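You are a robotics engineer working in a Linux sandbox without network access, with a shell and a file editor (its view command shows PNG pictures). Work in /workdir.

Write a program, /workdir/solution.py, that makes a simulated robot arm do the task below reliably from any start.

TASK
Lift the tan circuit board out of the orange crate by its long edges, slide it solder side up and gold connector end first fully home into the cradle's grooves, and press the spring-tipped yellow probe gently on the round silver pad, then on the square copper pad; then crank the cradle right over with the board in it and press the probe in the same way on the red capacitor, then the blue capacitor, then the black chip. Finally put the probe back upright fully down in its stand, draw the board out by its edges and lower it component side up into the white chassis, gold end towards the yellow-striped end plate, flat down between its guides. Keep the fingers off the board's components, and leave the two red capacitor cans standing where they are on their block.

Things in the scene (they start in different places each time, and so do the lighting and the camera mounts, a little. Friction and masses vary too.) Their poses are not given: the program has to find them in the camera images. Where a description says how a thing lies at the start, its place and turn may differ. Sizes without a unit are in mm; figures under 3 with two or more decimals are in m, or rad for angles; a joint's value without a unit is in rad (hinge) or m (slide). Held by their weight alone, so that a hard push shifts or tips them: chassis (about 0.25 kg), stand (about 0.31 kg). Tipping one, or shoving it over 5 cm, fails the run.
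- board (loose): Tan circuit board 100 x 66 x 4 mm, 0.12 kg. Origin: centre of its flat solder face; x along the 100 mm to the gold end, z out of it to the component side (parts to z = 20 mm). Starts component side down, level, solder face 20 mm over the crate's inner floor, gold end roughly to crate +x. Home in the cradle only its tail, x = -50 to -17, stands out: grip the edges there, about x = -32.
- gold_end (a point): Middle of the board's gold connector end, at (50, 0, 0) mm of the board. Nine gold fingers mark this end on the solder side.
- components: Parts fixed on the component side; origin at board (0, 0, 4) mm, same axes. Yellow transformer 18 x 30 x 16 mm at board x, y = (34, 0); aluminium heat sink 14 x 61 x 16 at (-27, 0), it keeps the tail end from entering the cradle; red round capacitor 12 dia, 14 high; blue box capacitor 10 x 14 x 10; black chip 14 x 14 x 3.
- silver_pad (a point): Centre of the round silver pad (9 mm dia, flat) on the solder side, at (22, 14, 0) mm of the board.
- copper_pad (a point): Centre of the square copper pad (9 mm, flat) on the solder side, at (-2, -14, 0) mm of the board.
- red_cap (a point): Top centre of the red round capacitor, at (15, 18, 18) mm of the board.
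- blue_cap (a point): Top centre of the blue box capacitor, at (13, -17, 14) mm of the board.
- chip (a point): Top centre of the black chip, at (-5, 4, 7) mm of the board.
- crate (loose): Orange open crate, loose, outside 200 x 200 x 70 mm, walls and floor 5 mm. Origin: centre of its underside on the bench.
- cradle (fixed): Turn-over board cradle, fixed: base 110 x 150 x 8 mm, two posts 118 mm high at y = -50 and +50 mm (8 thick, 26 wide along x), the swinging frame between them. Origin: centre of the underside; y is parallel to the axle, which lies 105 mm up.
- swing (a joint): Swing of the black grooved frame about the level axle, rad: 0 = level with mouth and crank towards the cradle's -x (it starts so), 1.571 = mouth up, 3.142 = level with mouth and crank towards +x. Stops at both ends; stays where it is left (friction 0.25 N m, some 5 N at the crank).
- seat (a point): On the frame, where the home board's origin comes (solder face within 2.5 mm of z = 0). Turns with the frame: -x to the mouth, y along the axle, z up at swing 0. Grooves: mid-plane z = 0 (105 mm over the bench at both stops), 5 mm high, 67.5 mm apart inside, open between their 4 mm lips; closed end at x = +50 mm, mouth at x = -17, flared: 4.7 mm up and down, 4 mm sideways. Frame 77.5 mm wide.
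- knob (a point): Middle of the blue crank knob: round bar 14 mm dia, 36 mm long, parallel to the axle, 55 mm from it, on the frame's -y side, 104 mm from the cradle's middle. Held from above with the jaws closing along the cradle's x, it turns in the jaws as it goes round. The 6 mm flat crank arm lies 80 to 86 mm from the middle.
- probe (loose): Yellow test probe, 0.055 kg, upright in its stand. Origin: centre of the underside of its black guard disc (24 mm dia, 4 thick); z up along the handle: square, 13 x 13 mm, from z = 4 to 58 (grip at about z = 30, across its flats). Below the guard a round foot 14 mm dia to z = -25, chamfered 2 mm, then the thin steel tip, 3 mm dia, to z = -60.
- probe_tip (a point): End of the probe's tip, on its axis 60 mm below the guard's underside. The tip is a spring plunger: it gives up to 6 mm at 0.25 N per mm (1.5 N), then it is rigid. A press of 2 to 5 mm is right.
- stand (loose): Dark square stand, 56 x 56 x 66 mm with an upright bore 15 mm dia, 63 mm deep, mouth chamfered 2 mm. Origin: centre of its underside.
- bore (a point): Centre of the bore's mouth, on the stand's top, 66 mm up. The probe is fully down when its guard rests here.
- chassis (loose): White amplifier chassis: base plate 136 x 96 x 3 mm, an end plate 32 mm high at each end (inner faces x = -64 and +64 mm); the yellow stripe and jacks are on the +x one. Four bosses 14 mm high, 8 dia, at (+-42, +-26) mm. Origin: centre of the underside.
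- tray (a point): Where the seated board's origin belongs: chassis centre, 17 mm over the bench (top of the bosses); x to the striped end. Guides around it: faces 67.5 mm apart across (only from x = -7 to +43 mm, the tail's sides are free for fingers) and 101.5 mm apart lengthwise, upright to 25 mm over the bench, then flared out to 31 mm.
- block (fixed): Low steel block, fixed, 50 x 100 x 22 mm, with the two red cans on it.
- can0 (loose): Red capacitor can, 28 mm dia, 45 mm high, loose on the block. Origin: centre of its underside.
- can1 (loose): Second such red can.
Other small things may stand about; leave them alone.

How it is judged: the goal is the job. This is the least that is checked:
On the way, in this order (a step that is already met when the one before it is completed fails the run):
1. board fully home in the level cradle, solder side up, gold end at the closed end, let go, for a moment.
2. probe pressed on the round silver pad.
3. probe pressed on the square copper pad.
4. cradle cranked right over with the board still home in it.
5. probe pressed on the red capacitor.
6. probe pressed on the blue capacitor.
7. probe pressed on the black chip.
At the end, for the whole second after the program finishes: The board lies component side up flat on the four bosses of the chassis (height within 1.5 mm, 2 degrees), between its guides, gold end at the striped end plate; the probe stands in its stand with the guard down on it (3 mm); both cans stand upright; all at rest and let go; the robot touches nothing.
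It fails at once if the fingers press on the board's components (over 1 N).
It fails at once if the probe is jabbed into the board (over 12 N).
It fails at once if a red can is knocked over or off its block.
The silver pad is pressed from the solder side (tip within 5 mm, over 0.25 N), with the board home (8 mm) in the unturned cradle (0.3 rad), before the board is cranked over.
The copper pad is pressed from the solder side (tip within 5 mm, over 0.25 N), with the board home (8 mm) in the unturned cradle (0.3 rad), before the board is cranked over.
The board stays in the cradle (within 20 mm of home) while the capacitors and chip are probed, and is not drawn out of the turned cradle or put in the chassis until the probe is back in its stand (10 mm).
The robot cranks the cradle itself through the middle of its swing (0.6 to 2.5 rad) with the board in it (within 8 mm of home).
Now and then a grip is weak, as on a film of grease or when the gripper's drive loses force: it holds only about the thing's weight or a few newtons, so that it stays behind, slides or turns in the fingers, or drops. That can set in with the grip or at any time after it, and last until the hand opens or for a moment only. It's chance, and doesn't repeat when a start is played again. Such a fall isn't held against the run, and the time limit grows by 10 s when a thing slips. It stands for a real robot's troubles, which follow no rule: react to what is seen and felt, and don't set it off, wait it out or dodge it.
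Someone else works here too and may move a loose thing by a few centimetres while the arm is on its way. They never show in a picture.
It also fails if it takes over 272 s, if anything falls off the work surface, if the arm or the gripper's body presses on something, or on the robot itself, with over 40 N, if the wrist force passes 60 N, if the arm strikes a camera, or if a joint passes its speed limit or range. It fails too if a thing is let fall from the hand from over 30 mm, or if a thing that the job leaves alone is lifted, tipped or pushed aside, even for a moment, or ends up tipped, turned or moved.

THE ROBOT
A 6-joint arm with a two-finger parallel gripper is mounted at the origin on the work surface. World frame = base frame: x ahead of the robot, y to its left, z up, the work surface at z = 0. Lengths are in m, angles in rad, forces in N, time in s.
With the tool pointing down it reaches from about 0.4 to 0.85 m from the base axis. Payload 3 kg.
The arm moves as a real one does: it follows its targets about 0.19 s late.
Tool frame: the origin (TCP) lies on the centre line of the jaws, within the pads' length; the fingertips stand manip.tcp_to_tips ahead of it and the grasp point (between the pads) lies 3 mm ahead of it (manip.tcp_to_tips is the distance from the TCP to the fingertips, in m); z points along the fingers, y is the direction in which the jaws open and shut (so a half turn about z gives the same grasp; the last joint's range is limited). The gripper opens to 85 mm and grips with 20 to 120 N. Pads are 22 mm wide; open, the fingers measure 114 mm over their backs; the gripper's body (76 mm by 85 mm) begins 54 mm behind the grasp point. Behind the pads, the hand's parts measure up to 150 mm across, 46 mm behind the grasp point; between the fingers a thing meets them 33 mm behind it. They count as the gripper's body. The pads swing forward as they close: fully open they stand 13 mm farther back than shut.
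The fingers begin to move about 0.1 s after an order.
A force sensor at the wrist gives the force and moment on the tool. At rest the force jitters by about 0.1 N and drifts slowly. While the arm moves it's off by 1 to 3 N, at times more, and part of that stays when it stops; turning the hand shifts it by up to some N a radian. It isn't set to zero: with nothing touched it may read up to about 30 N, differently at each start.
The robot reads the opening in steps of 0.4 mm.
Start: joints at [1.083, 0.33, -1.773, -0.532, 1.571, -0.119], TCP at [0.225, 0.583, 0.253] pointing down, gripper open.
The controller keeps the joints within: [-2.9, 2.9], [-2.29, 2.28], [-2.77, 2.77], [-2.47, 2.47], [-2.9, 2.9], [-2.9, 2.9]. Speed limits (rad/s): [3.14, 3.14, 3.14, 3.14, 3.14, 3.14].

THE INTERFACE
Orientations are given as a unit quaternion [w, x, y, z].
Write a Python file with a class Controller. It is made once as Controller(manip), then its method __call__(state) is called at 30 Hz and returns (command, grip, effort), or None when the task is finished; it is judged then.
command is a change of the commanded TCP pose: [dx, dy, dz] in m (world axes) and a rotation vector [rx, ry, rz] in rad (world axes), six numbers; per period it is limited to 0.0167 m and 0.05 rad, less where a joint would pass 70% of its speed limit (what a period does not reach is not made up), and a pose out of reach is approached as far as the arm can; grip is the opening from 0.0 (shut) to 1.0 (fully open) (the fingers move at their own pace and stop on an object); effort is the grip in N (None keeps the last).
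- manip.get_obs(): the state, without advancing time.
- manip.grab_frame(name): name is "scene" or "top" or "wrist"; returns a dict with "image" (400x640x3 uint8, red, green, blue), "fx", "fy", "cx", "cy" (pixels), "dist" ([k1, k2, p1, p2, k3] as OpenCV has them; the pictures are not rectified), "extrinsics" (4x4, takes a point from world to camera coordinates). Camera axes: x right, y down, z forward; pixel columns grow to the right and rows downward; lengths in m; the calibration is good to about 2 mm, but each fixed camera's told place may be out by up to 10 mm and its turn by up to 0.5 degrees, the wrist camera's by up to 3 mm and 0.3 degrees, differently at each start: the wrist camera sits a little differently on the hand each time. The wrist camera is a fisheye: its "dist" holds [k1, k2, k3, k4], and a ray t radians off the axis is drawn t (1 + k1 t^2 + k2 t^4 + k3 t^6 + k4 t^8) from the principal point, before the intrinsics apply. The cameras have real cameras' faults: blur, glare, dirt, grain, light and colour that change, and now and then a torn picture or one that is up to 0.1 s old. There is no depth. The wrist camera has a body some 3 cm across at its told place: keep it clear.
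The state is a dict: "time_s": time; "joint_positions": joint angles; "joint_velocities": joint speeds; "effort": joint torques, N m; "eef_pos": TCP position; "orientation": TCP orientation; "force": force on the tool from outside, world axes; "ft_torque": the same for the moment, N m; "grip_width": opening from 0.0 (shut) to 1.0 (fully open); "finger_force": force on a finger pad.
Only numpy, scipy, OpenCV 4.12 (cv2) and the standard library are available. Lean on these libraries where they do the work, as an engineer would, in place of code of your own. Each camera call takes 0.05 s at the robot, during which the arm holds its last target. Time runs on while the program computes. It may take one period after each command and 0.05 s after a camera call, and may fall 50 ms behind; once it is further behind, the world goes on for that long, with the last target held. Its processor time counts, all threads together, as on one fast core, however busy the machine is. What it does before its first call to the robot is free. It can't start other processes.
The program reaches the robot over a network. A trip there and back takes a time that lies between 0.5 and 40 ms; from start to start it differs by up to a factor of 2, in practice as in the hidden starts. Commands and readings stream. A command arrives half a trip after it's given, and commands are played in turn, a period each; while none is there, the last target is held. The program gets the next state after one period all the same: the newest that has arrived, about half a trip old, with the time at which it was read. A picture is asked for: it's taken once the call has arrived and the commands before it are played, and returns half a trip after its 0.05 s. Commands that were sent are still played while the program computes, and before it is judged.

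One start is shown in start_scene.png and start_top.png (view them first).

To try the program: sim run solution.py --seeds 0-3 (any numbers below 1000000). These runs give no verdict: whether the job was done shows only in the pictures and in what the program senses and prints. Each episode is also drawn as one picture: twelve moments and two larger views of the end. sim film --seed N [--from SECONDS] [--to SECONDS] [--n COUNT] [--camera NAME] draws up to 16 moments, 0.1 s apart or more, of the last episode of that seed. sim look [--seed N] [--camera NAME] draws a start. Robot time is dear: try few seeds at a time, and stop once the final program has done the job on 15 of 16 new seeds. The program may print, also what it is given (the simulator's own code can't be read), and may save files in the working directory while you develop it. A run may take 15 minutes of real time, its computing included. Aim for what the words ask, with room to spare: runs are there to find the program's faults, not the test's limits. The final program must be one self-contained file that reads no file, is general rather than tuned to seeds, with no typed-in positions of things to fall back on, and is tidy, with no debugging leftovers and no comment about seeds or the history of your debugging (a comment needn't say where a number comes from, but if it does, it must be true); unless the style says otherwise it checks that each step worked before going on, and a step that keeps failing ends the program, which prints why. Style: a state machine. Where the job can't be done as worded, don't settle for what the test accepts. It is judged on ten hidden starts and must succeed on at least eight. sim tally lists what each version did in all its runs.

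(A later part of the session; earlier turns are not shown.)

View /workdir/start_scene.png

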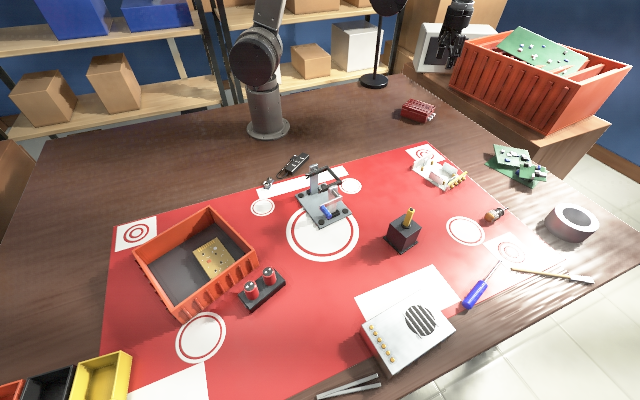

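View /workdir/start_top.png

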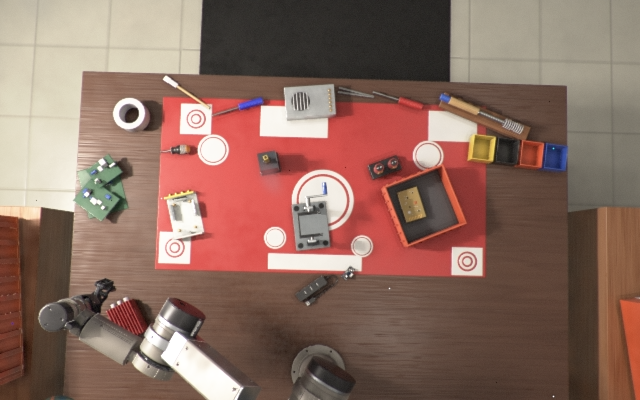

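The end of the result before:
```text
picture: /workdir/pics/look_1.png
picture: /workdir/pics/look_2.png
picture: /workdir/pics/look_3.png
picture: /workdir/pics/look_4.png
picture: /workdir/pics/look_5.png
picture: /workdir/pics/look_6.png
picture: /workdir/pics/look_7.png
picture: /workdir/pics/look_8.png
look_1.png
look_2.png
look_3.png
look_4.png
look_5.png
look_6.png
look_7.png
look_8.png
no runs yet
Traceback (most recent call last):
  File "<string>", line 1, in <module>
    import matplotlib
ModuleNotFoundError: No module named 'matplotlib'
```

```bash
cd /workdir; python3 -c "
import cv2,numpy as np
im=[cv2.imread(f'pics/look_{i}.png') for i in range(1,9)]
print([i.shape for i in im])
cv2.imwrite('m.png',np.vstack([np.hstack(im[i:i+2]) for i in (0,2,4,6)]))"
```

View /workdir/m.png

```text
[(400, 640, 3), (400, 640, 3), (400, 640, 3), (400, 640, 3), (400, 640, 3), (400, 640, 3), (400, 640, 3), (400, 640, 3)]
```

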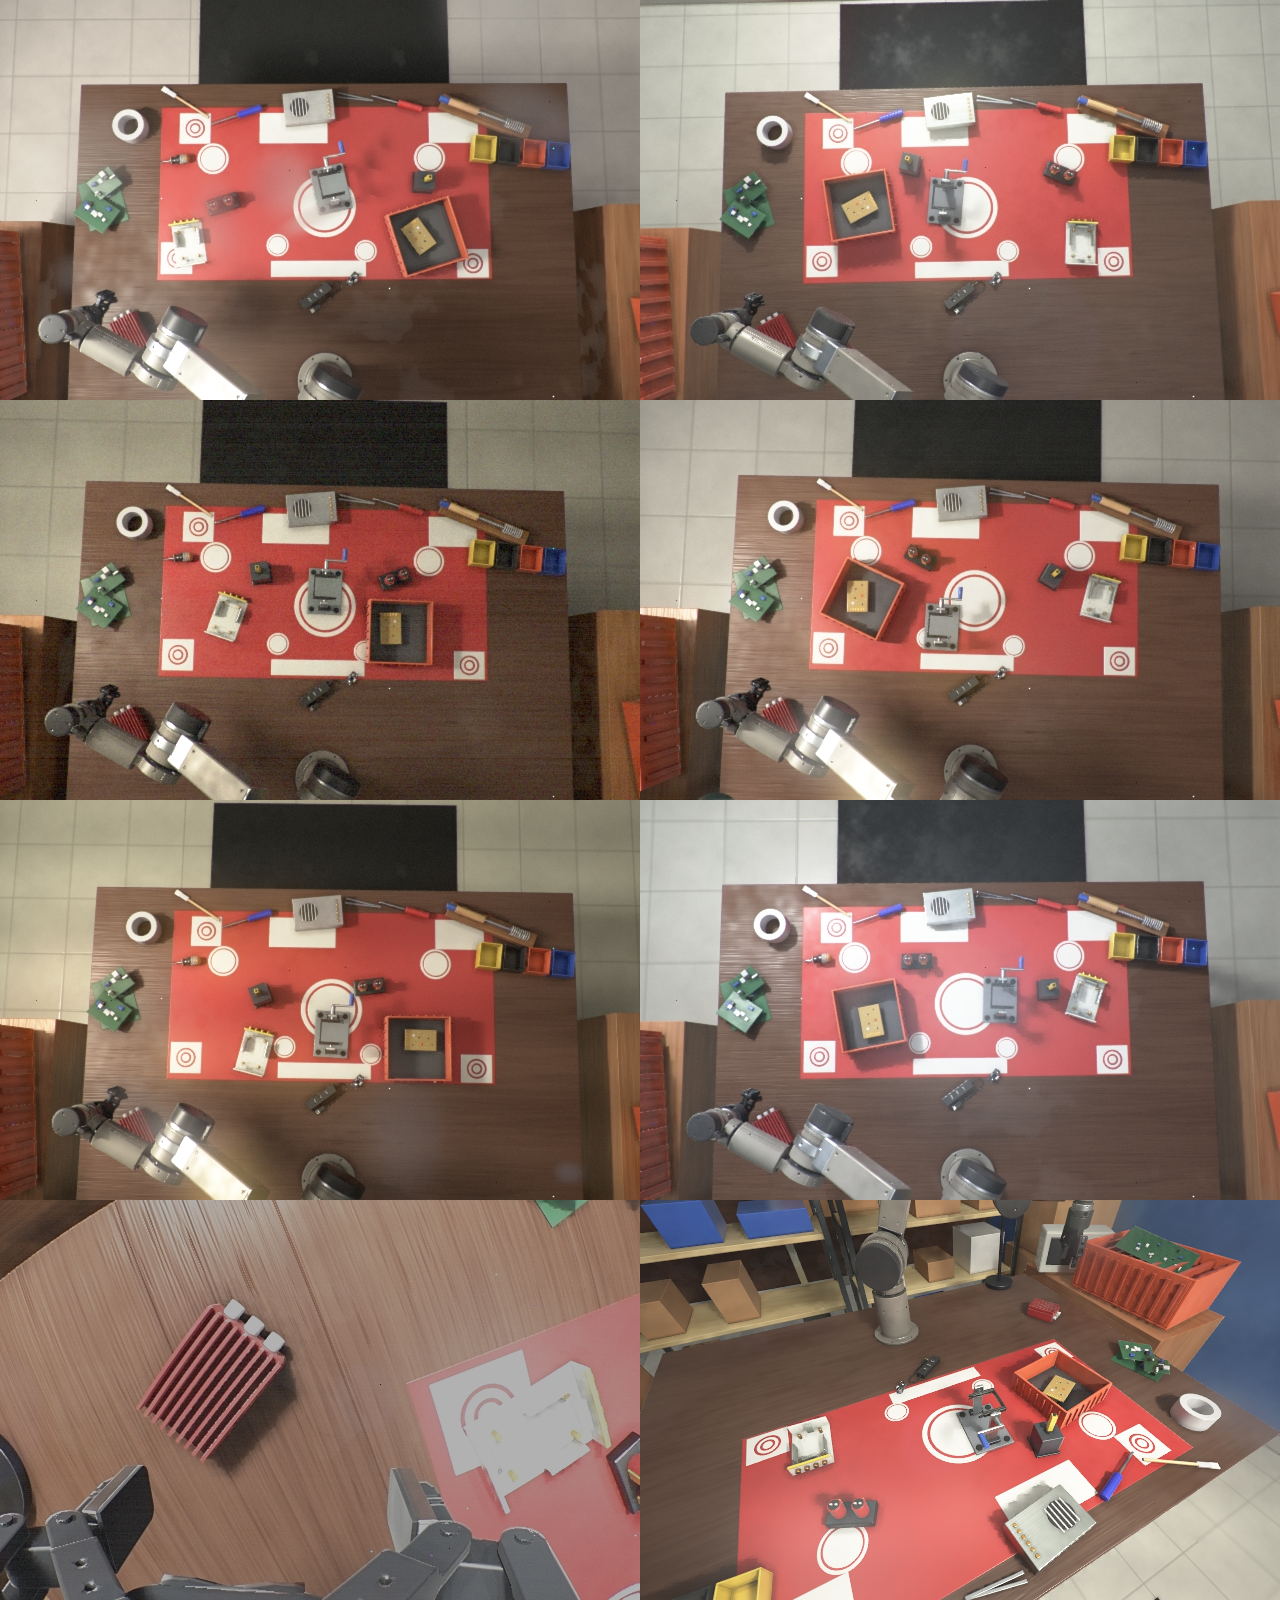

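```bash
cd /workdir; mkdir -p data; cat > survey.py <<'E'
import numpy as np, pickle, time
from scipy.spatial.transform import Rotation as Rot
def R_of(q): return Rot.from_quat([q[1],q[2],q[3],q[0]])
def down(yaw): return Rot.from_euler('z',yaw)*Rot.from_euler('x',np.pi)
class Controller:
    def __init__(s,manip):
        s.m=manip; s.g=s.run(); s.log=[]; s.fr=[]; s.grip=1.0; s.p=None
        print('tips',manip.tcp_to_tips)
    def __call__(s,st):
        s.st=st
        if s.p is None: s.p=np.array(st['eef_pos']); s.R=R_of(st['orientation'])
        s.log.append((dict(st),s.p.copy(),s.R.as_rotvec(),s.grip))
        try: c=next(s.g)
        except StopIteration:
            pickle.dump((s.log,s.fr),open('data/survey.pkl','wb')); return None
        return c,s.grip,40
    def move(s,p,yaw,v=0.3):
        p0=s.p.copy(); rv=(down(yaw)*s.R.inv()).as_rotvec(); d=np.array(p)-p0
        n=int(30*max(1.5*np.linalg.norm(d)/v,1.5*np.linalg.norm(rv)/1.2,0.3)); u0=0
        for i in range(1,n+1):
            t=i/n; u=t*t*(3-2*t); c=np.r_[d,rv]*(u-u0); u0=u
            s.p=s.p+c[:3]; s.R=Rot.from_rotvec(c[3:])*s.R
            yield c
        yield from s.wait(20)
    def wait(s,n):
        for i in range(n): yield np.zeros(6)
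    def snap(s,n):
        f=s.m.grab_frame(n); s.fr.append((n,f,dict(s.m.get_obs())))
    def run(s):
        np.set_printoptions(precision=4,suppress=True)
        print(s.st, s.R.as_matrix())
        for n in ('top','scene','wrist'):
            s.snap(n); print(n,{k:v for k,v in s.fr[-1][1].items() if k!='image'})
        y0=np.arctan2(*s.R.as_matrix()[1::-1,0]); print('yaw0',y0)
        for p,y in [((0.45,0.42,0.24),y0),((0.5,0.3,0.24),y0),((0.55,0.0,0.26),y0),((0.55,0.0,0.26),y0-np.pi/2),((0.55,0.0,0.26),y0-np.pi*0.9),((0.55,-0.3,0.22),y0-np.pi/2),((0.55,-0.3,0.22),y0)]:
            yield from s.move(p,y); s.snap('wrist')
            print(p,y,s.st['eef_pos']-s.p,(R_of(s.st['orientation'])*s.R.inv()).as_rotvec(),s.st['joint_positions'],s.st['force'],s.st['ft_torque'])
        for g in (0.8,0.15,0.0):
            s.grip=g; yield from s.wait(30); s.snap('wrist'); print(s.st['grip_width'],s.st['finger_force'])
E
time sim run survey.py --seeds 0
```

```text
seed 0: ran (20.27 s)
  peaks (forces smoothed over 0.04 s; joint_speed as a share of its limit): {'wrist_N': 1.35, 'joint_speed': 0.52}
  printed:
    tips 0.022
    {'time_s': 0.0, 'joint_positions': array([ 1.083 ,  0.3304, -1.7733, -0.5317,  1.5708, -0.119 ]), 'joint_velocities': array([ 0.0004, -0.0002, -0.0002, -0.0004, -0.0004, -0.    ]), 'effort': array([  0.0035, -49.3484,  22.9976,  -5.6379,   0.0054,   0.0016]), 'eef_pos': array([0.2252, 0.5828, 0.2527]), 'orientation': array([ 0.0003,  0.8248,  0.5655, -0.0005]), 'force': array([  8.4232,  16.4817, -27.6256]), 'ft_torque': array([ 0.4011, -0.5075, -0.1793]), 'finger_force': 0.0, 'grip_width': 1.0012997658079623} [[ 0.3605  0.9328 -0.0006]
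     [ 0.9328 -0.3605 -0.001 ]
     [-0.0012 -0.0001 -1.    ]]
    top {'fx': 512.1111111111111, 'fy': 512.1111111111111, 'cx': 324.9444444444444, 'cy': 211.94444444444443, 'dist': array([-0.0057,  0.    ,  0.    ,  0.    ,  0.    ]), 'extrinsics': array([[-0.0102, -0.9999,  0.0007,  0.0054],
           [-0.9957,  0.0101, -0.0922,  0.5277],
           [ 0.0922, -0.0016, -0.9957,  1.5938],
           [ 0.    ,  0.    ,  0.    ,  1.    ]])}
    scene {'fx': 276.8148148148148, 'fy': 276.8148148148148, 'cx': 319.5, 'cy': 199.5, 'dist': array([ 0.001 , -0.0002,  0.    ,  0.    ,  0.    ]), 'extrinsics': array([[ 0.4061,  0.9138,  0.0054, -0.2182],
           [ 0.69  , -0.3027, -0.6575, -0.2898],
           [-0.5992,  0.2707, -0.7535,  1.1156],
           [ 0.    ,  0.    ,  0.    ,  1.    ]])}
    wrist {'fx': 419.3, 'fy': 419.0, 'cx': 319.5, 'cy': 199.5, 'dist': array([-0.012,  0.   ,  0.   ,  0.   ]), 'extrinsics': array([[ 0.9328, -0.3605, -0.    , -0.0202],
           [-0.3475, -0.8993,  0.2656,  0.5688],
           [-0.0958, -0.2478, -0.9641,  0.544 ],
           [ 0.    ,  0.    ,  0.    ,  1.    ]])}
    yaw0 1.2019948671698433
    (0.45, 0.42, 0.24) 1.2019948671698433 [-0.      0.0001  0.0005] [ 0.0004 -0.0006  0.0001] [ 0.6302  0.3262 -1.8268 -0.5829  1.5708 -0.5719] [  8.1178  16.7396 -27.8382] [ 0.4085 -0.5014 -0.1792]
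    (0.5, 0.3, 0.24) 1.2019948671698433 [0.0002 0.0003 0.0006] [ 0.0008 -0.0008  0.0002] [ 0.413   0.2481 -1.9356 -0.6139  1.5712 -0.7892] [  8.3236  16.4979 -27.6992] [ 0.4008 -0.4933 -0.1775]
    (0.55, 0.0, 0.26) 1.2019948671698433 [0.0001 0.0003 0.0007] [ 0.0011 -0.0009  0.0001] [-0.1353  0.1307 -2.0066 -0.5672  1.572  -1.3374] [  8.4673  16.7357 -27.6565] [ 0.4046 -0.4829 -0.1756]
    (0.55, 0.0, 0.26) -0.3688014596250533 [0.0001 0.0002 0.0006] [ 0.0011 -0.0007 -0.0002] [-0.1353  0.1309 -2.0064 -0.567   1.572   0.2337] [  9.5828  14.8175 -27.4169] [ 0.2883 -0.1544 -0.0037]
    (0.55, 0.0, 0.26) -1.6254385210609705 [ 0.     -0.0003  0.0006] [-0.0014 -0.0003 -0.0008] [-0.1353  0.1309 -2.0064 -0.567   1.5694  1.4909] [  8.2491  13.6838 -27.4865] [ 0.5556 -0.0334  0.1474]
    (0.55, -0.3, 0.22) -0.3688014596250533 [-0.0003  0.0003  0.0002] [-0.0011  0.0008 -0.0002] [-0.6175  0.3843 -1.8182 -0.6316  1.5694 -0.2485] [  9.7637  14.7643 -27.5783] [ 0.2793 -0.1836  0.0264]
    (0.55, -0.3, 0.22) 1.2019948671698433 [ 0.0007 -0.0002  0.0014] [-0.0007 -0.0029  0.0001] [-0.618   0.3843 -1.8162 -0.6324  1.5719 -1.8201] [  8.4324  16.5393 -27.6613] [ 0.3941 -0.4761 -0.1696]
    0.7993208430913348 0.0
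    0.15040983606557376 0.0
    0.0 0.0
seed 0 drawn, picture: /workdir/pics/film_1_0.png
1 run

real	0m51.562s
user	0m0.052s
sys	0m0.008s
```

```bash
cd /workdir; cat > v.py <<'E'
import pickle,cv2,numpy as np
from scipy.spatial.transform import Rotation as Rot
np.set_printoptions(precision=4,suppress=True)
log,fr=pickle.load(open('data/survey.pkl','rb'))
im=[f['image'][...,::-1] for n,f,s in fr if n=='wrist'][1:]
cv2.imwrite('m.png',np.vstack([np.hstack(im[i:i+2]) for i in range(0,10,2)]))
for n,f,s in fr[2:6]:
    q=s['orientation'];T=np.eye(4);T[:3,:3]=Rot.from_quat([*q[1:],q[0]]).as_matrix();T[:3,3]=s['eef_pos']
    print(np.linalg.inv(f['extrinsics']@T))
for s,p,r,g in log[95:190:2]: print(round(s['time_s'],2),(s['eef_pos']-p)*1000,s['force'])
E
python3 v.py
```

View /workdir/m.png

```text
[[ 0.0001 -0.9644 -0.2645  0.0679]
 [ 1.      0.      0.0001  0.0202]
 [-0.0001 -0.2645  0.9644 -0.1207]
 [ 0.      0.      0.      1.    ]]
[[ 0.0001 -0.9644 -0.2645  0.0679]
 [ 1.      0.      0.0001  0.0202]
 [-0.0001 -0.2645  0.9644 -0.1207]
 [ 0.      0.      0.      1.    ]]
[[ 0.0001 -0.9643 -0.2649  0.0679]
 [ 1.     -0.0001  0.0005  0.0202]
 [-0.0005 -0.2649  0.9643 -0.1207]
 [ 0.      0.      0.      1.    ]]
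[[ 0.0001 -0.9644 -0.2645  0.0679]
 [ 1.      0.      0.0002  0.0202]
 [-0.0002 -0.2645  0.9644 -0.1207]
 [ 0.      0.      0.      1.    ]]
3.41 [0.324  0.3562 0.5177] [  8.1074  16.499  -27.5878]
3.48 [0.2707 0.2673 0.5591] [  8.2787  16.6692 -27.6573]
3.54 [0.2314 0.2118 0.5754] [  8.2744  16.6295 -27.7561]
3.67 [0.0176 0.8039 0.5609] [  8.2501  16.7156 -27.8056]
3.74 [-0.5558  4.1115  0.3232] [  8.1766  16.6548 -27.7736]
3.81 [-1.5519  9.8317 -0.0857] [  8.458   16.8617 -27.9774]
3.88 [-2.7892 16.6927 -0.606 ] [  8.8757  17.4512 -27.4146]
3.94 [-4.0749 23.6873 -1.1636] [  7.8267  17.9001 -28.7412]
4.01 [-5.1059 30.1201 -1.6289] [  7.9976  18.0957 -28.166 ]
4.08 [-5.7302 36.0006 -1.7035] [  9.1438  16.3635 -26.4418]
4.14 [-6.4538 41.0448 -2.0185] [  8.4864  14.9066 -28.5158]
4.21 [-6.9969 45.3759 -2.2219] [  9.6546  16.4926 -26.8084]
4.28 [-7.3141 48.9249 -2.2579] [  8.9103  16.4637 -26.3967]
4.34 [-7.3831 51.6463 -2.1083] [  7.6384  16.1079 -28.7159]
4.41 [-7.2165 53.5195 -1.7685] [  6.7918  18.4394 -27.1773]
4.47 [-6.7826 54.5161 -1.2261] [  9.1099  18.185  -29.2509]
4.54 [-6.137  54.6237 -0.5222] [  9.9422  18.3782 -28.3683]
4.61 [-5.9815 53.7347 -0.4597] [  9.2899  17.0945 -27.4498]
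4.67 [-5.7367 51.9746 -0.4073] [  8.4161  14.1841 -27.7845]
4.74 [-5.3709 49.3323 -0.2728] [  9.0112  15.075  -26.5985]
4.81 [-5.4735 45.8074 -0.8374] [  8.254   14.8514 -27.9521]
4.88 [-6.0715 41.4374 -2.1734] [  8.6284  14.8886 -27.5686]
4.94 [-6.8311 36.2728 -3.6672] [  9.7923  16.4224 -27.2008]
5.01 [-6.1705 30.1838 -2.9377] [  9.787   15.2963 -27.6003]
5.08 [-5.0458 23.0095 -1.4829] [  8.4445  14.8822 -29.3879]
5.14 [-3.651  15.1709  0.3518] [  6.2617  15.1069 -30.2116]
5.21 [-2.1551  8.3096  2.1326] [  8.7973  14.8865 -27.809 ]
5.28 [-1.2151  4.1897  2.3491] [  8.4915  15.4495 -27.743 ]
5.34 [-0.7387  2.0809  1.9821] [  8.4412  16.4534 -27.6152]
5.41 [-0.4312  1.0837  1.607 ] [  8.1588  16.9554 -28.0799]
5.47 [-0.2419  0.6432  1.2923] [  8.3137  16.536  -27.5664]
5.54 [-0.1202  0.4454  1.0575] [  8.4399  16.5542 -27.5395]
5.61 [-0.0541  0.3607  0.8755] [  8.4323  16.7439 -27.5326]
5.67 [0.0005 0.3196 0.7747] [  8.5863  16.6245 -27.5316]
5.74 [0.0187 0.2908 0.683 ] [  8.578   16.5298 -27.5154]
5.81 [0.0555 0.2712 0.6581] [  8.4673  16.7357 -27.6565]
5.94 [0.0703 0.2429 0.5936] [  8.4509  16.6425 -27.7103]
6.01 [0.0755 0.2358 0.5826] [  8.3316  16.6895 -27.6008]
6.08 [0.085  0.2345 0.5801] [  8.3563  16.6953 -27.5604]
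6.14 [0.0877 0.2285 0.574 ] [  7.9654  16.7453 -27.4881]
6.21 [0.0844 0.2261 0.5677] [  7.9636  16.244  -27.3457]
6.28 [0.0885 0.2264 0.5694] [  7.6524  16.4918 -27.601 ]
6.34 [0.0839 0.2263 0.5638] [  7.9748  16.3112 -27.2068]
6.41 [0.0819 0.2215 0.5621] [  8.3301  16.5618 -27.7216]
6.47 [0.0846 0.2169 0.566 ] [  7.9991  16.5533 -27.4167]
6.54 [0.0779 0.2218 0.5551] [  7.8104  15.5068 -27.577 ]
6.61 [0.0802 0.2237 0.5614] [  8.2913  16.2129 -27.6431]
6.67 [0.0846 0.2303 0.5594] [  9.2511  16.0764 -27.1148]
```

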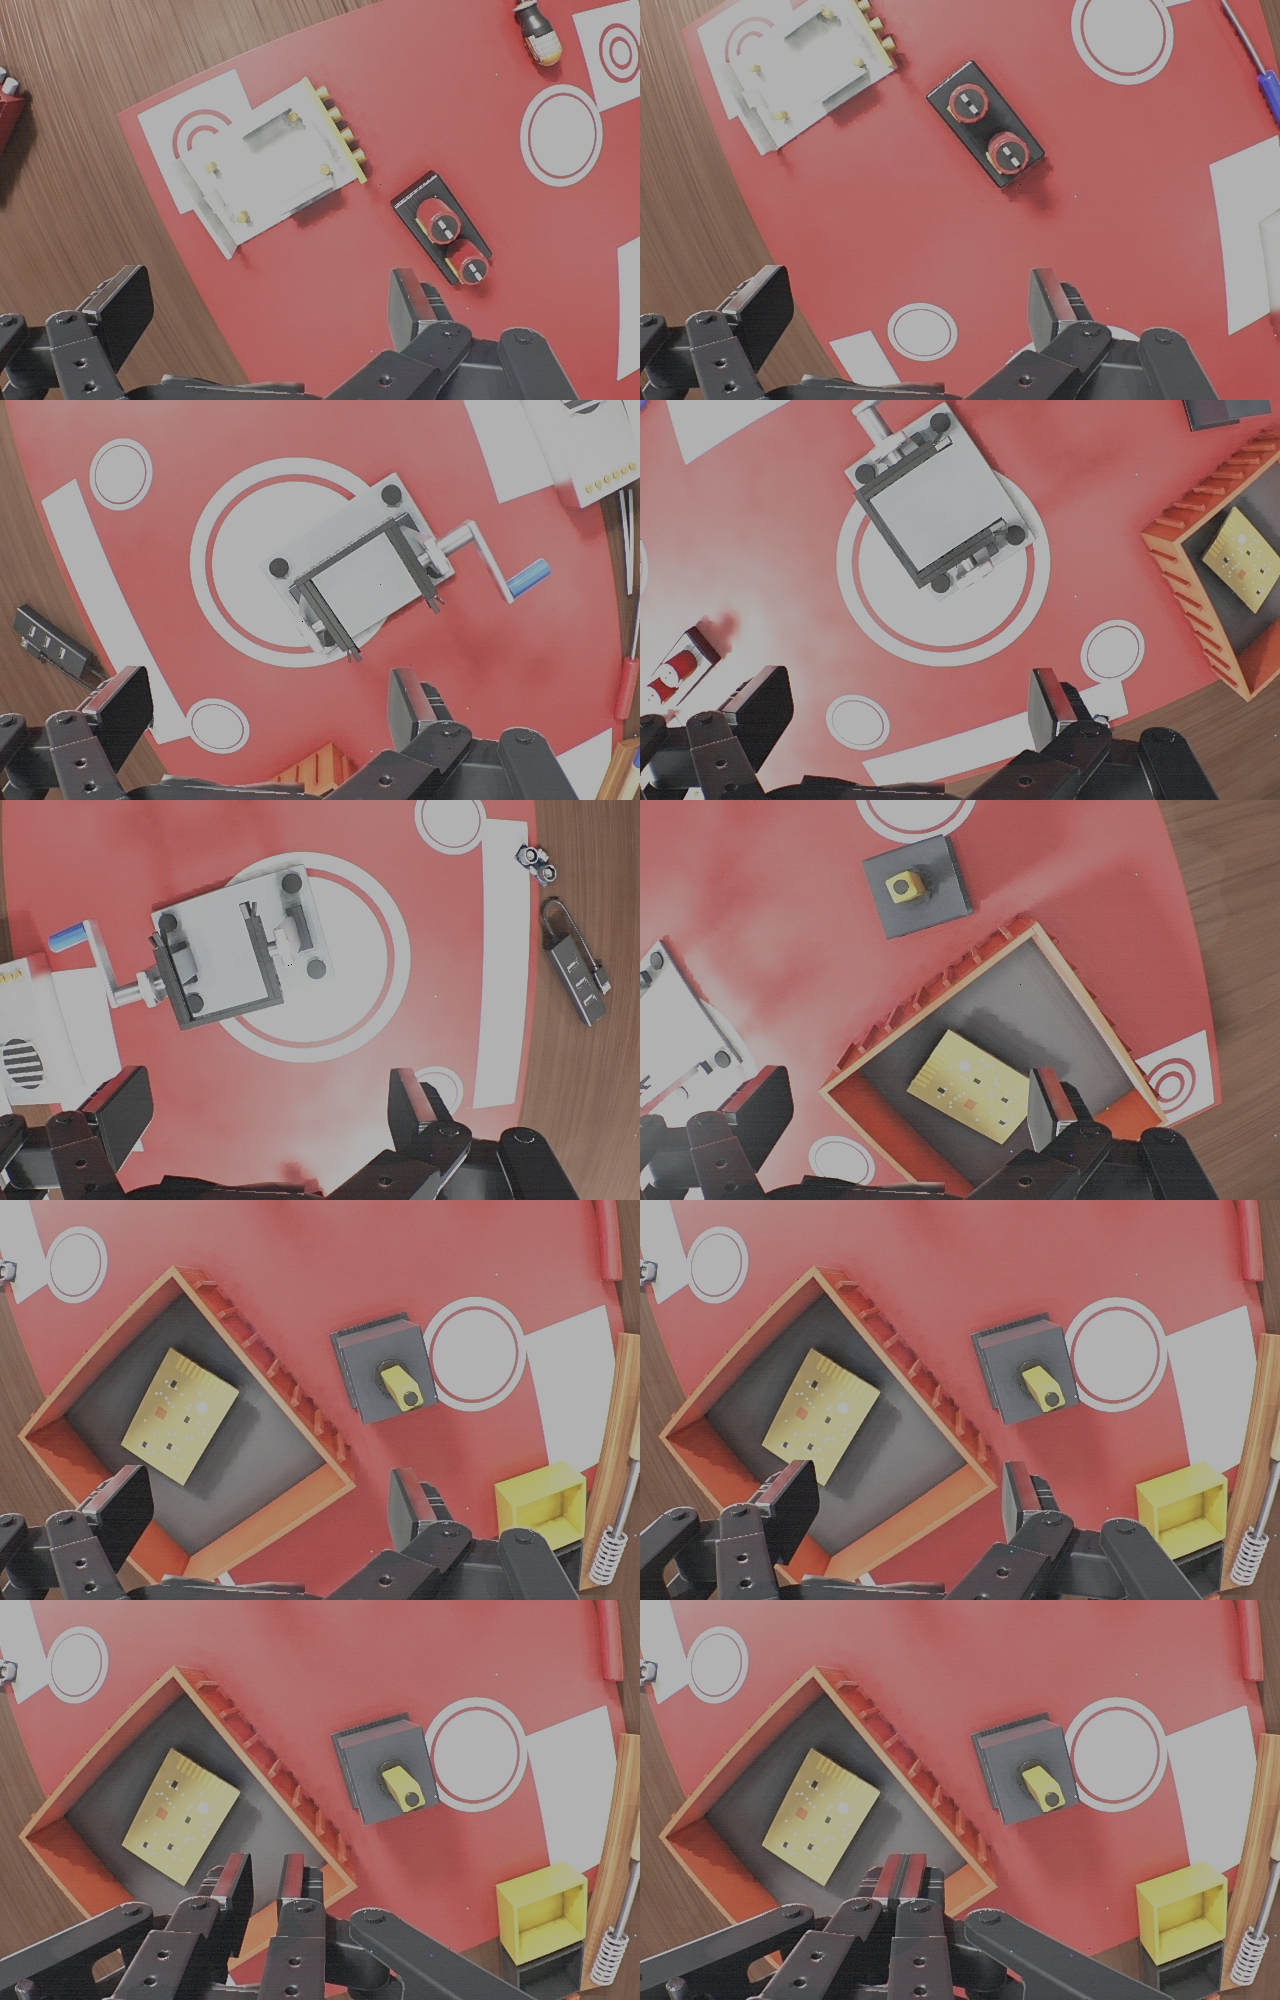

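```bash
cd /workdir; cat > v.py <<'E'
import pickle,cv2,numpy as np
log,fr=pickle.load(open('data/survey.pkl','rb'))
im=[f['image'][...,::-1] for n,f,s in fr if n=='wrist'][1:]
def z(i,x,y,w=240,h=180,k=3.5): return cv2.resize(cv2.convertScaleAbs(im[i][y:y+h,x:x+w],alpha=1.35),None,fx=k,fy=k,interpolation=cv2.INTER_CUBIC)
cv2.imwrite('m.png',np.vstack([np.hstack([z(0,150,70),z(2,250,80)]),np.hstack([z(3,180,10),z(4,110,60)]),np.hstack([z(6,80,125),z(6,270,80)])]))
E
python3 v.py
```

View /workdir/m.png

View /workdir/pics/film_1_0.png

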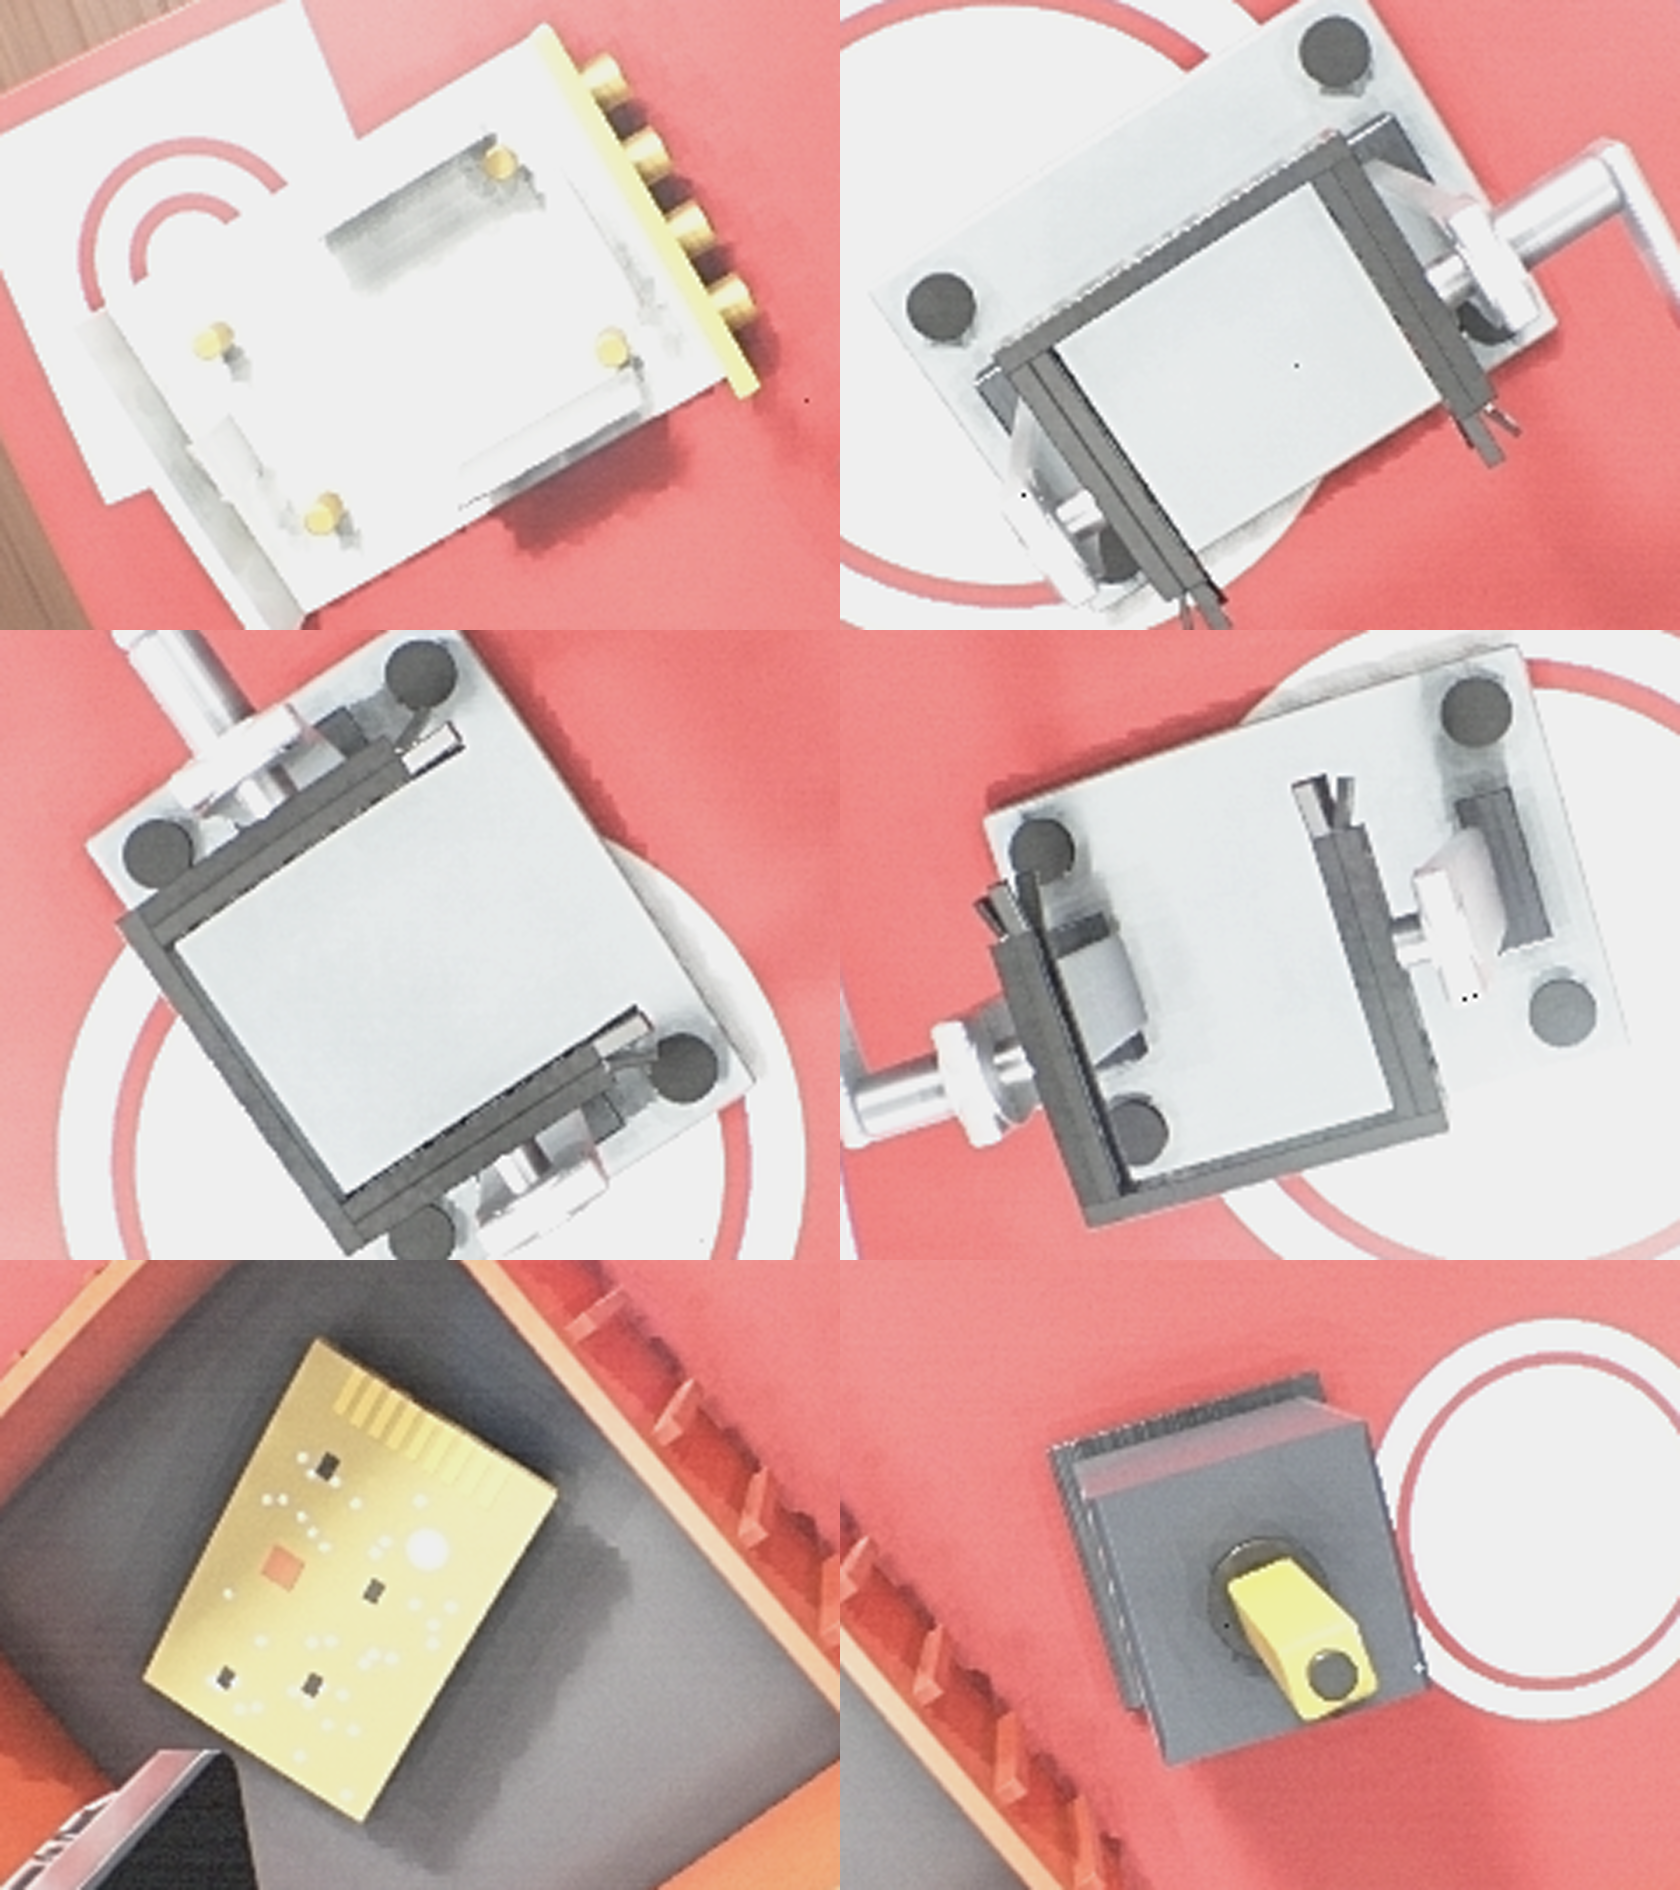

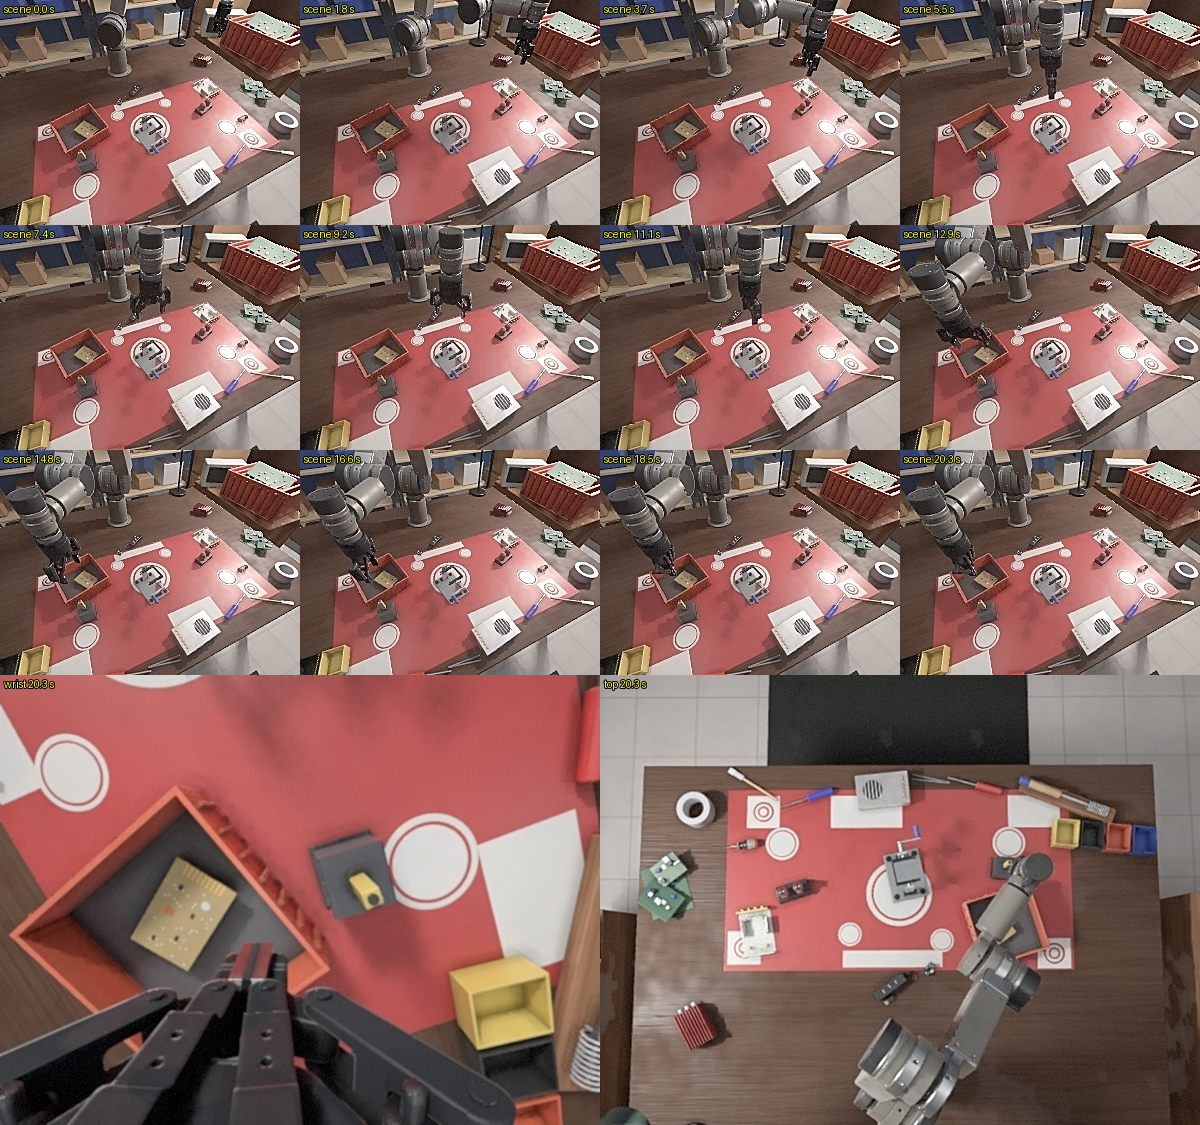

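```bash
cd /workdir; cat > snap.py <<'E'
import pickle,time
class Controller:
    def __init__(s,m): s.m=m
    def __call__(s,st):
        fr=[s.m.grab_frame(n) for n in ('top','top','scene','wrist')]
        pickle.dump(fr,open('data/start_%d.pkl'%time.time_ns(),'wb'))
E
time sim run snap.py --seeds 0-11 | tail -3; ls data
cat > v.py <<'E'
import pickle,cv2,numpy as np,glob
def ortho(f,z,xs,ys):
    P=np.stack(np.broadcast_arrays(xs[:,None],ys[None,:],z),-1).reshape(-1,3)
    E=f['extrinsics'];C=P@E[:3,:3].T+E[:3,3]
    u=(C[:,:2]/C[:,2:]*[f['fx'],f['fy']]+[f['cx'],f['cy']]).reshape(len(xs),len(ys),2).astype('f4')
    return cv2.remap(f['image'][...,::-1].copy(),u,None,cv2.INTER_CUBIC)
im=[ortho(pickle.load(open(p,'rb'))[0],0.03,np.arange(.9,.3,-.002),np.arange(.6,-.6,-.002)) for p in sorted(glob.glob('data/start_*'))]
cv2.imwrite('m.png',np.vstack([np.hstack(im[i:i+3]) for i in range(0,12,3)]))
E
python3 v.py
```

View /workdir/m.png

```text
seed 11: ran (1.54 s)
  peaks (forces smoothed over 0.04 s; joint_speed as a share of its limit): {'wrist_N': 0.02, 'joint_speed': 0.0}
12 run
start_1799218343714164061.pkl
start_1799218344180256051.pkl
start_1799218344393829699.pkl
start_1799218344574518538.pkl
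start_1799218357110685092.pkl
start_1799218358382711559.pkl
start_1799218364173708183.pkl
start_1799218364543037022.pkl
start_1799218373758251985.pkl
start_1799218375191696849.pkl
start_1799218381168701122.pkl
start_1799218381493039795.pkl
survey.pkl

real	0m53.741s
user	0m0.081s
sys	0m0.039s
```

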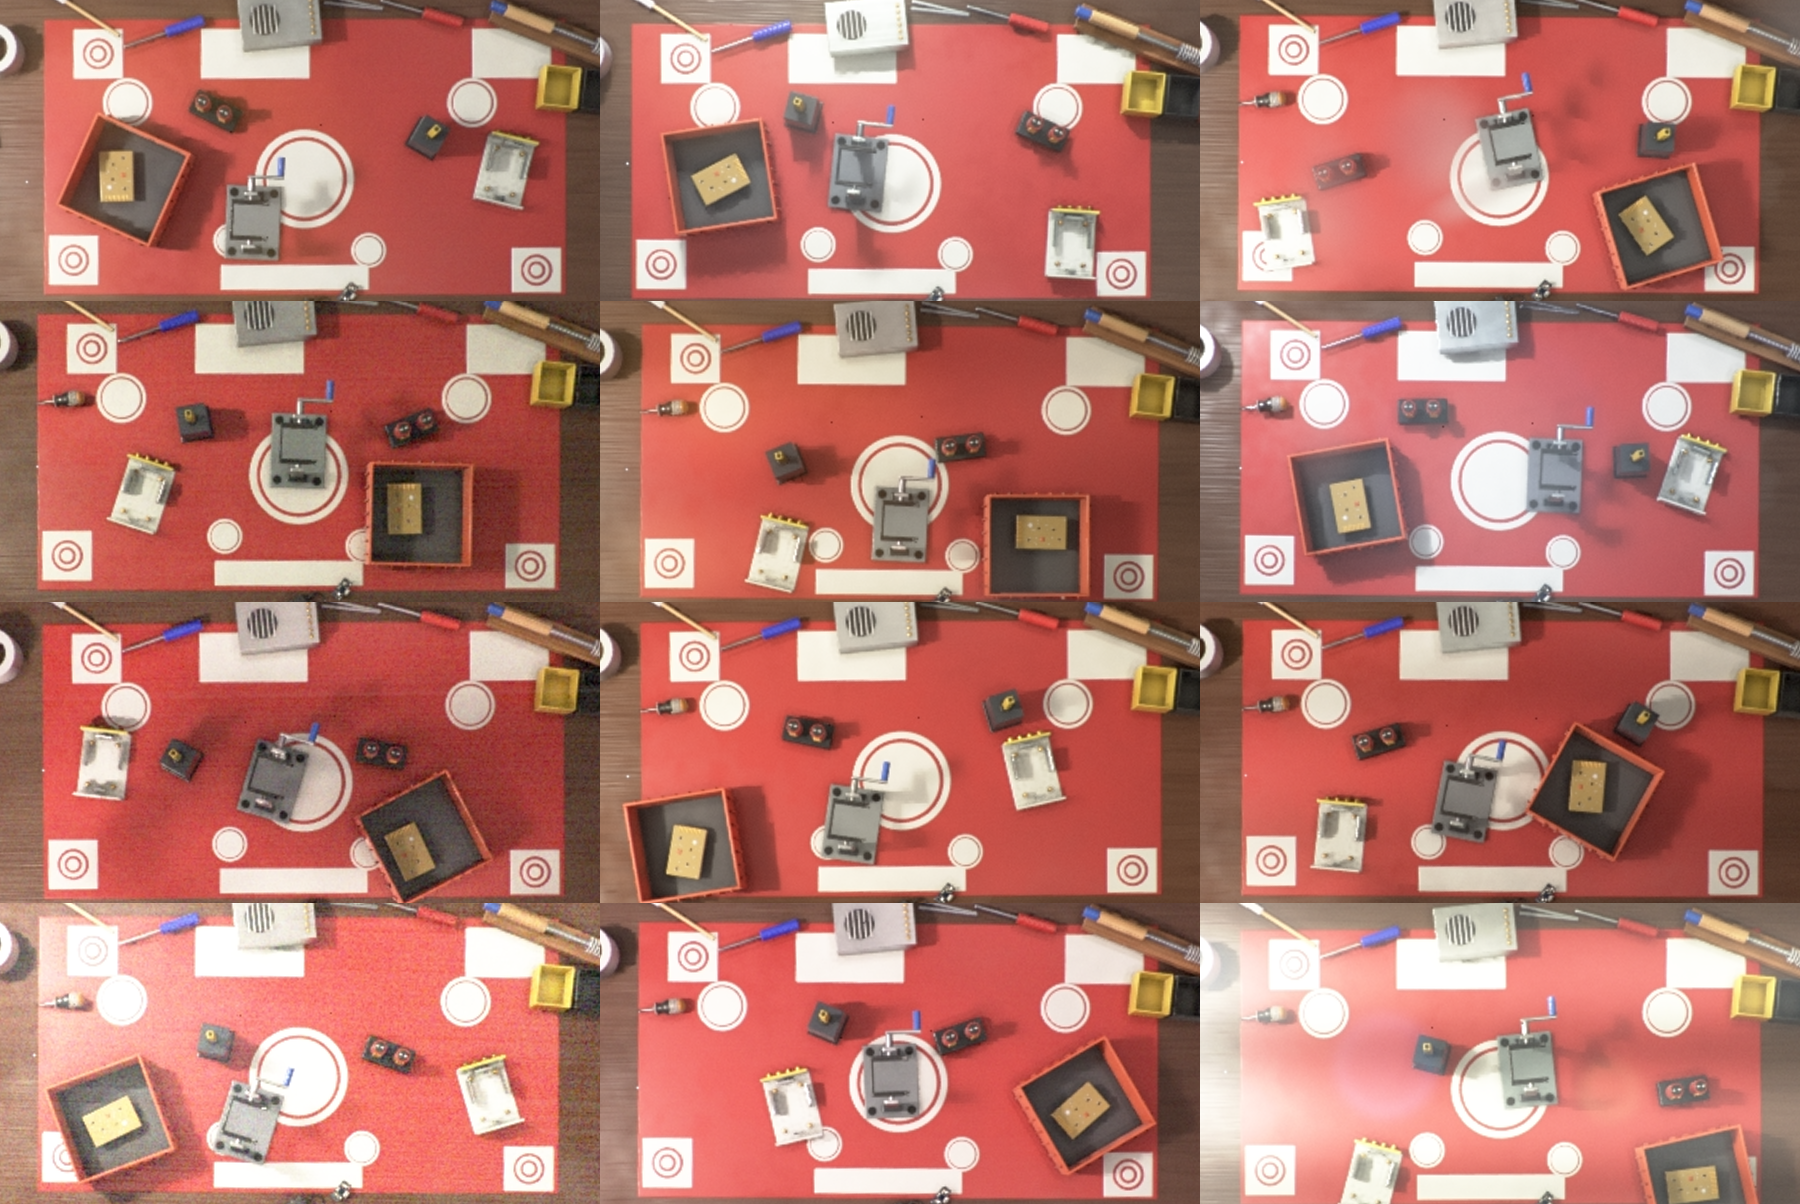

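```bash
cd /workdir; cat > t.py <<'E'
import pickle,cv2,numpy as np
np.set_printoptions(precision=1,suppress=True)
log,fr=pickle.load(open('data/survey.pkl','rb'))
F=[f for n,f,s in fr if n=='wrist'][1:]
Z={0:(150,70,0,0),2:(250,80,840,0),3:(180,10,0,630),4:(110,60,840,630),6:(80,125,0,1260),7:(270,80,840,1260)}
def ray(i,u,v):
    x,y,ox,oy=Z[i];f=F[i if i!=7 else 6]
    p=np.array([[[(u-ox+.5)/3.5-.5+x,(v-oy+.5)/3.5-.5+y]]])
    K=np.array([[f['fx'],0,f['cx']],[0,f['fy'],f['cy']],[0,0,1]])
    d=np.r_[cv2.fisheye.undistortPoints(p,K,f['dist'])[0,0],1];T=np.linalg.inv(f['extrinsics'])
    d=T[:3,:3]@d;return T[:3,3]*1000,d/np.linalg.norm(d)
def tri(*o):
    A=0;b=0
    for a in o:
        c,d=ray(*a);M=np.eye(3)-np.outer(d,d);A=A+M;b=b+M@c
    return np.linalg.solve(A,b)
def at(z,*a):
    c,d=ray(*a);return c+d*(z-c[2])/d[2]
b=[tri((2,1335,52),(3,158,853),(4,1135,1130)),tri((2,940,307),(3,420,1235),(4,1562,1013)),tri((3,420,675),(4,1042,851)),tri((3,683,1068),(4,1476,712))]
print(np.array(b));c=np.mean(b,0);c[2]=0;ex=b[0]+b[1]-b[2]-b[3];yaw=np.arctan2(ex[1],ex[0]);print(c,np.degrees(yaw))
R=np.array([[np.cos(yaw),-np.sin(yaw),0],[np.sin(yaw),np.cos(yaw),0],[0,0,1]])
L=lambda p:(p-c)@R
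for p in b:print(L(p))
print('outer',L(tri((2,1335,133),(3,118,920),(4,1088,1227))),L(tri((2,995,355),(3,350,1255),(4,1447,1130))))
print('inner',L(tri((2,1316,183),(3,175,942))),L(tri((2,1052,348),(4,1393,1109))))
print('base',L(tri((3,752,1082),(4,1518,645))),L(at(8,3,86,848)),L(at(8,2,868,296)))
print('rail end',L(at(110,4,1364,825)),L(at(110,4,1317,838)),L(at(110,3,612,1085)),'flare',L(at(114,4,1292,782)),L(at(110,4,1355,778)))
print('boss',[at(17,0,*p) for p in [(500,163),(612,348),(208,343),(319,517)]])
bs=np.array([at(17,0,*p) for p in [(500,163),(612,348),(208,343),(319,517)]]);c=bs.mean(0);c[2]=0;ex=bs[0]+bs[1]-bs[2]-bs[3];yaw=np.arctan2(ex[1],ex[0])
R=np.array([[np.cos(yaw),-np.sin(yaw),0],[np.sin(yaw),np.cos(yaw),0],[0,0,1]])
print([L(p) for p in bs]);print('stripe',[L(at(33,0,*p)) for p in [(547,24),(760,385),(740,398),(528,38)]],'jack',[L(at(18,0,*p)) for p in [(622,72),(665,148),(708,222),(750,295)]])
bs=np.array([at(25,6,*p) for p in [(318,1338),(557,1492),(144,1677),(363,1823)]]);c=bs.mean(0);c[2]=0;ex=bs[0]+bs[1]-bs[2]-bs[3];yaw=np.arctan2(ex[1],ex[0])
R=np.array([[np.cos(yaw),np.sin(yaw),0],[np.sin(yaw),-np.cos(yaw),0],[0,0,1]])
print([L(p) for p in bs]);print([L(at(25,6,*p)) for p in [(427,1549),(282,1567),(328,1466),(374,1590),(226,1677),(312,1685)]])
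print('stand',[at(66,7,*p) for p in [(1090,1497),(1366,1422),(1428,1685),(1168,1765)]],[at(4,7,*p) for p in [(1052,1450),(1317,1373)]],at(124,7,1332,1675),at(70,7,1266,1597))
E
python3 t.py
```

```text
[[649.7  29.3  14.8]
 [533.7   4.2  15.7]
 [665.9 -47.5  16.2]
 [550.2 -73.   15.8]]
[599.9 -21.7   0. ] 102.0016720498788
[ 39.6 -59.3  14.8]
[39.2 59.3 15.7]
[-39.  -59.2  16.2]
[-39.8  59.2  15.8]
outer [ 37.  -38.  113.6] [ 36.3  38.2 114. ]
inner [ 30.3 -29.6 110. ] [ 31.1  28.6 110.1]
base [-53.7  73.5   6.9] [ 55.8 -72.8   8. ] [50.9 74.7  8. ]
rail end [-22.2  39.3 110. ] [-22.4  30.1 110. ] [-22.6  39.1 110. ] flare [-33.8  29.3 114. ] [-31.2  40.1 110. ]
boss [array([464.3, 462.2,  17. ]), array([472.9, 411.3,  17. ]), array([381.5, 448.6,  17. ]), array([389.6, 397.9,  17. ])]
[array([41.9, 25.8, 17. ]), array([ 42.2, -25.8,  17. ]), array([-42. ,  25.7,  17. ]), array([-42.2, -25.7,  17. ])]
stripe [array([68.3, 47.7, 33. ]), array([ 68.7, -47.6,  33. ]), array([ 63.2, -48. ,  33. ]), array([63. , 47.2, 33. ])] jack [array([77.3, 29.8, 18. ]), array([77. ,  9.4, 18. ]), array([ 77. , -10.8,  18. ]), array([ 77.1, -31. ,  18. ])]
[array([ 50.8, -32.9,  25. ]), array([50.8, 32.9, 25. ]), array([-50.4, -33.7,  25. ]), array([-51.2,  33.7,  25. ])]
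[array([22. , 13.9, 25. ]), array([ -2.4, -14.5,  25. ]), array([ 26. , -16.1,  25. ]), array([ 5.8,  7.8, 25. ]), array([-36.7, -14.4,  25. ]), array([-25. ,   5.8,  25. ])]
stand [array([ 593.5, -286.5,   66. ]), array([ 648.5, -291.4,   66. ]), array([ 644.3, -346. ,   66. ]), array([ 589.3, -342.4,   66. ])] [array([ 589.1, -282.6,    4. ]), array([ 653.5, -287.2,    4. ])] [ 619.4 -317.3  124. ] [ 618.4 -315.9   70. ]
```

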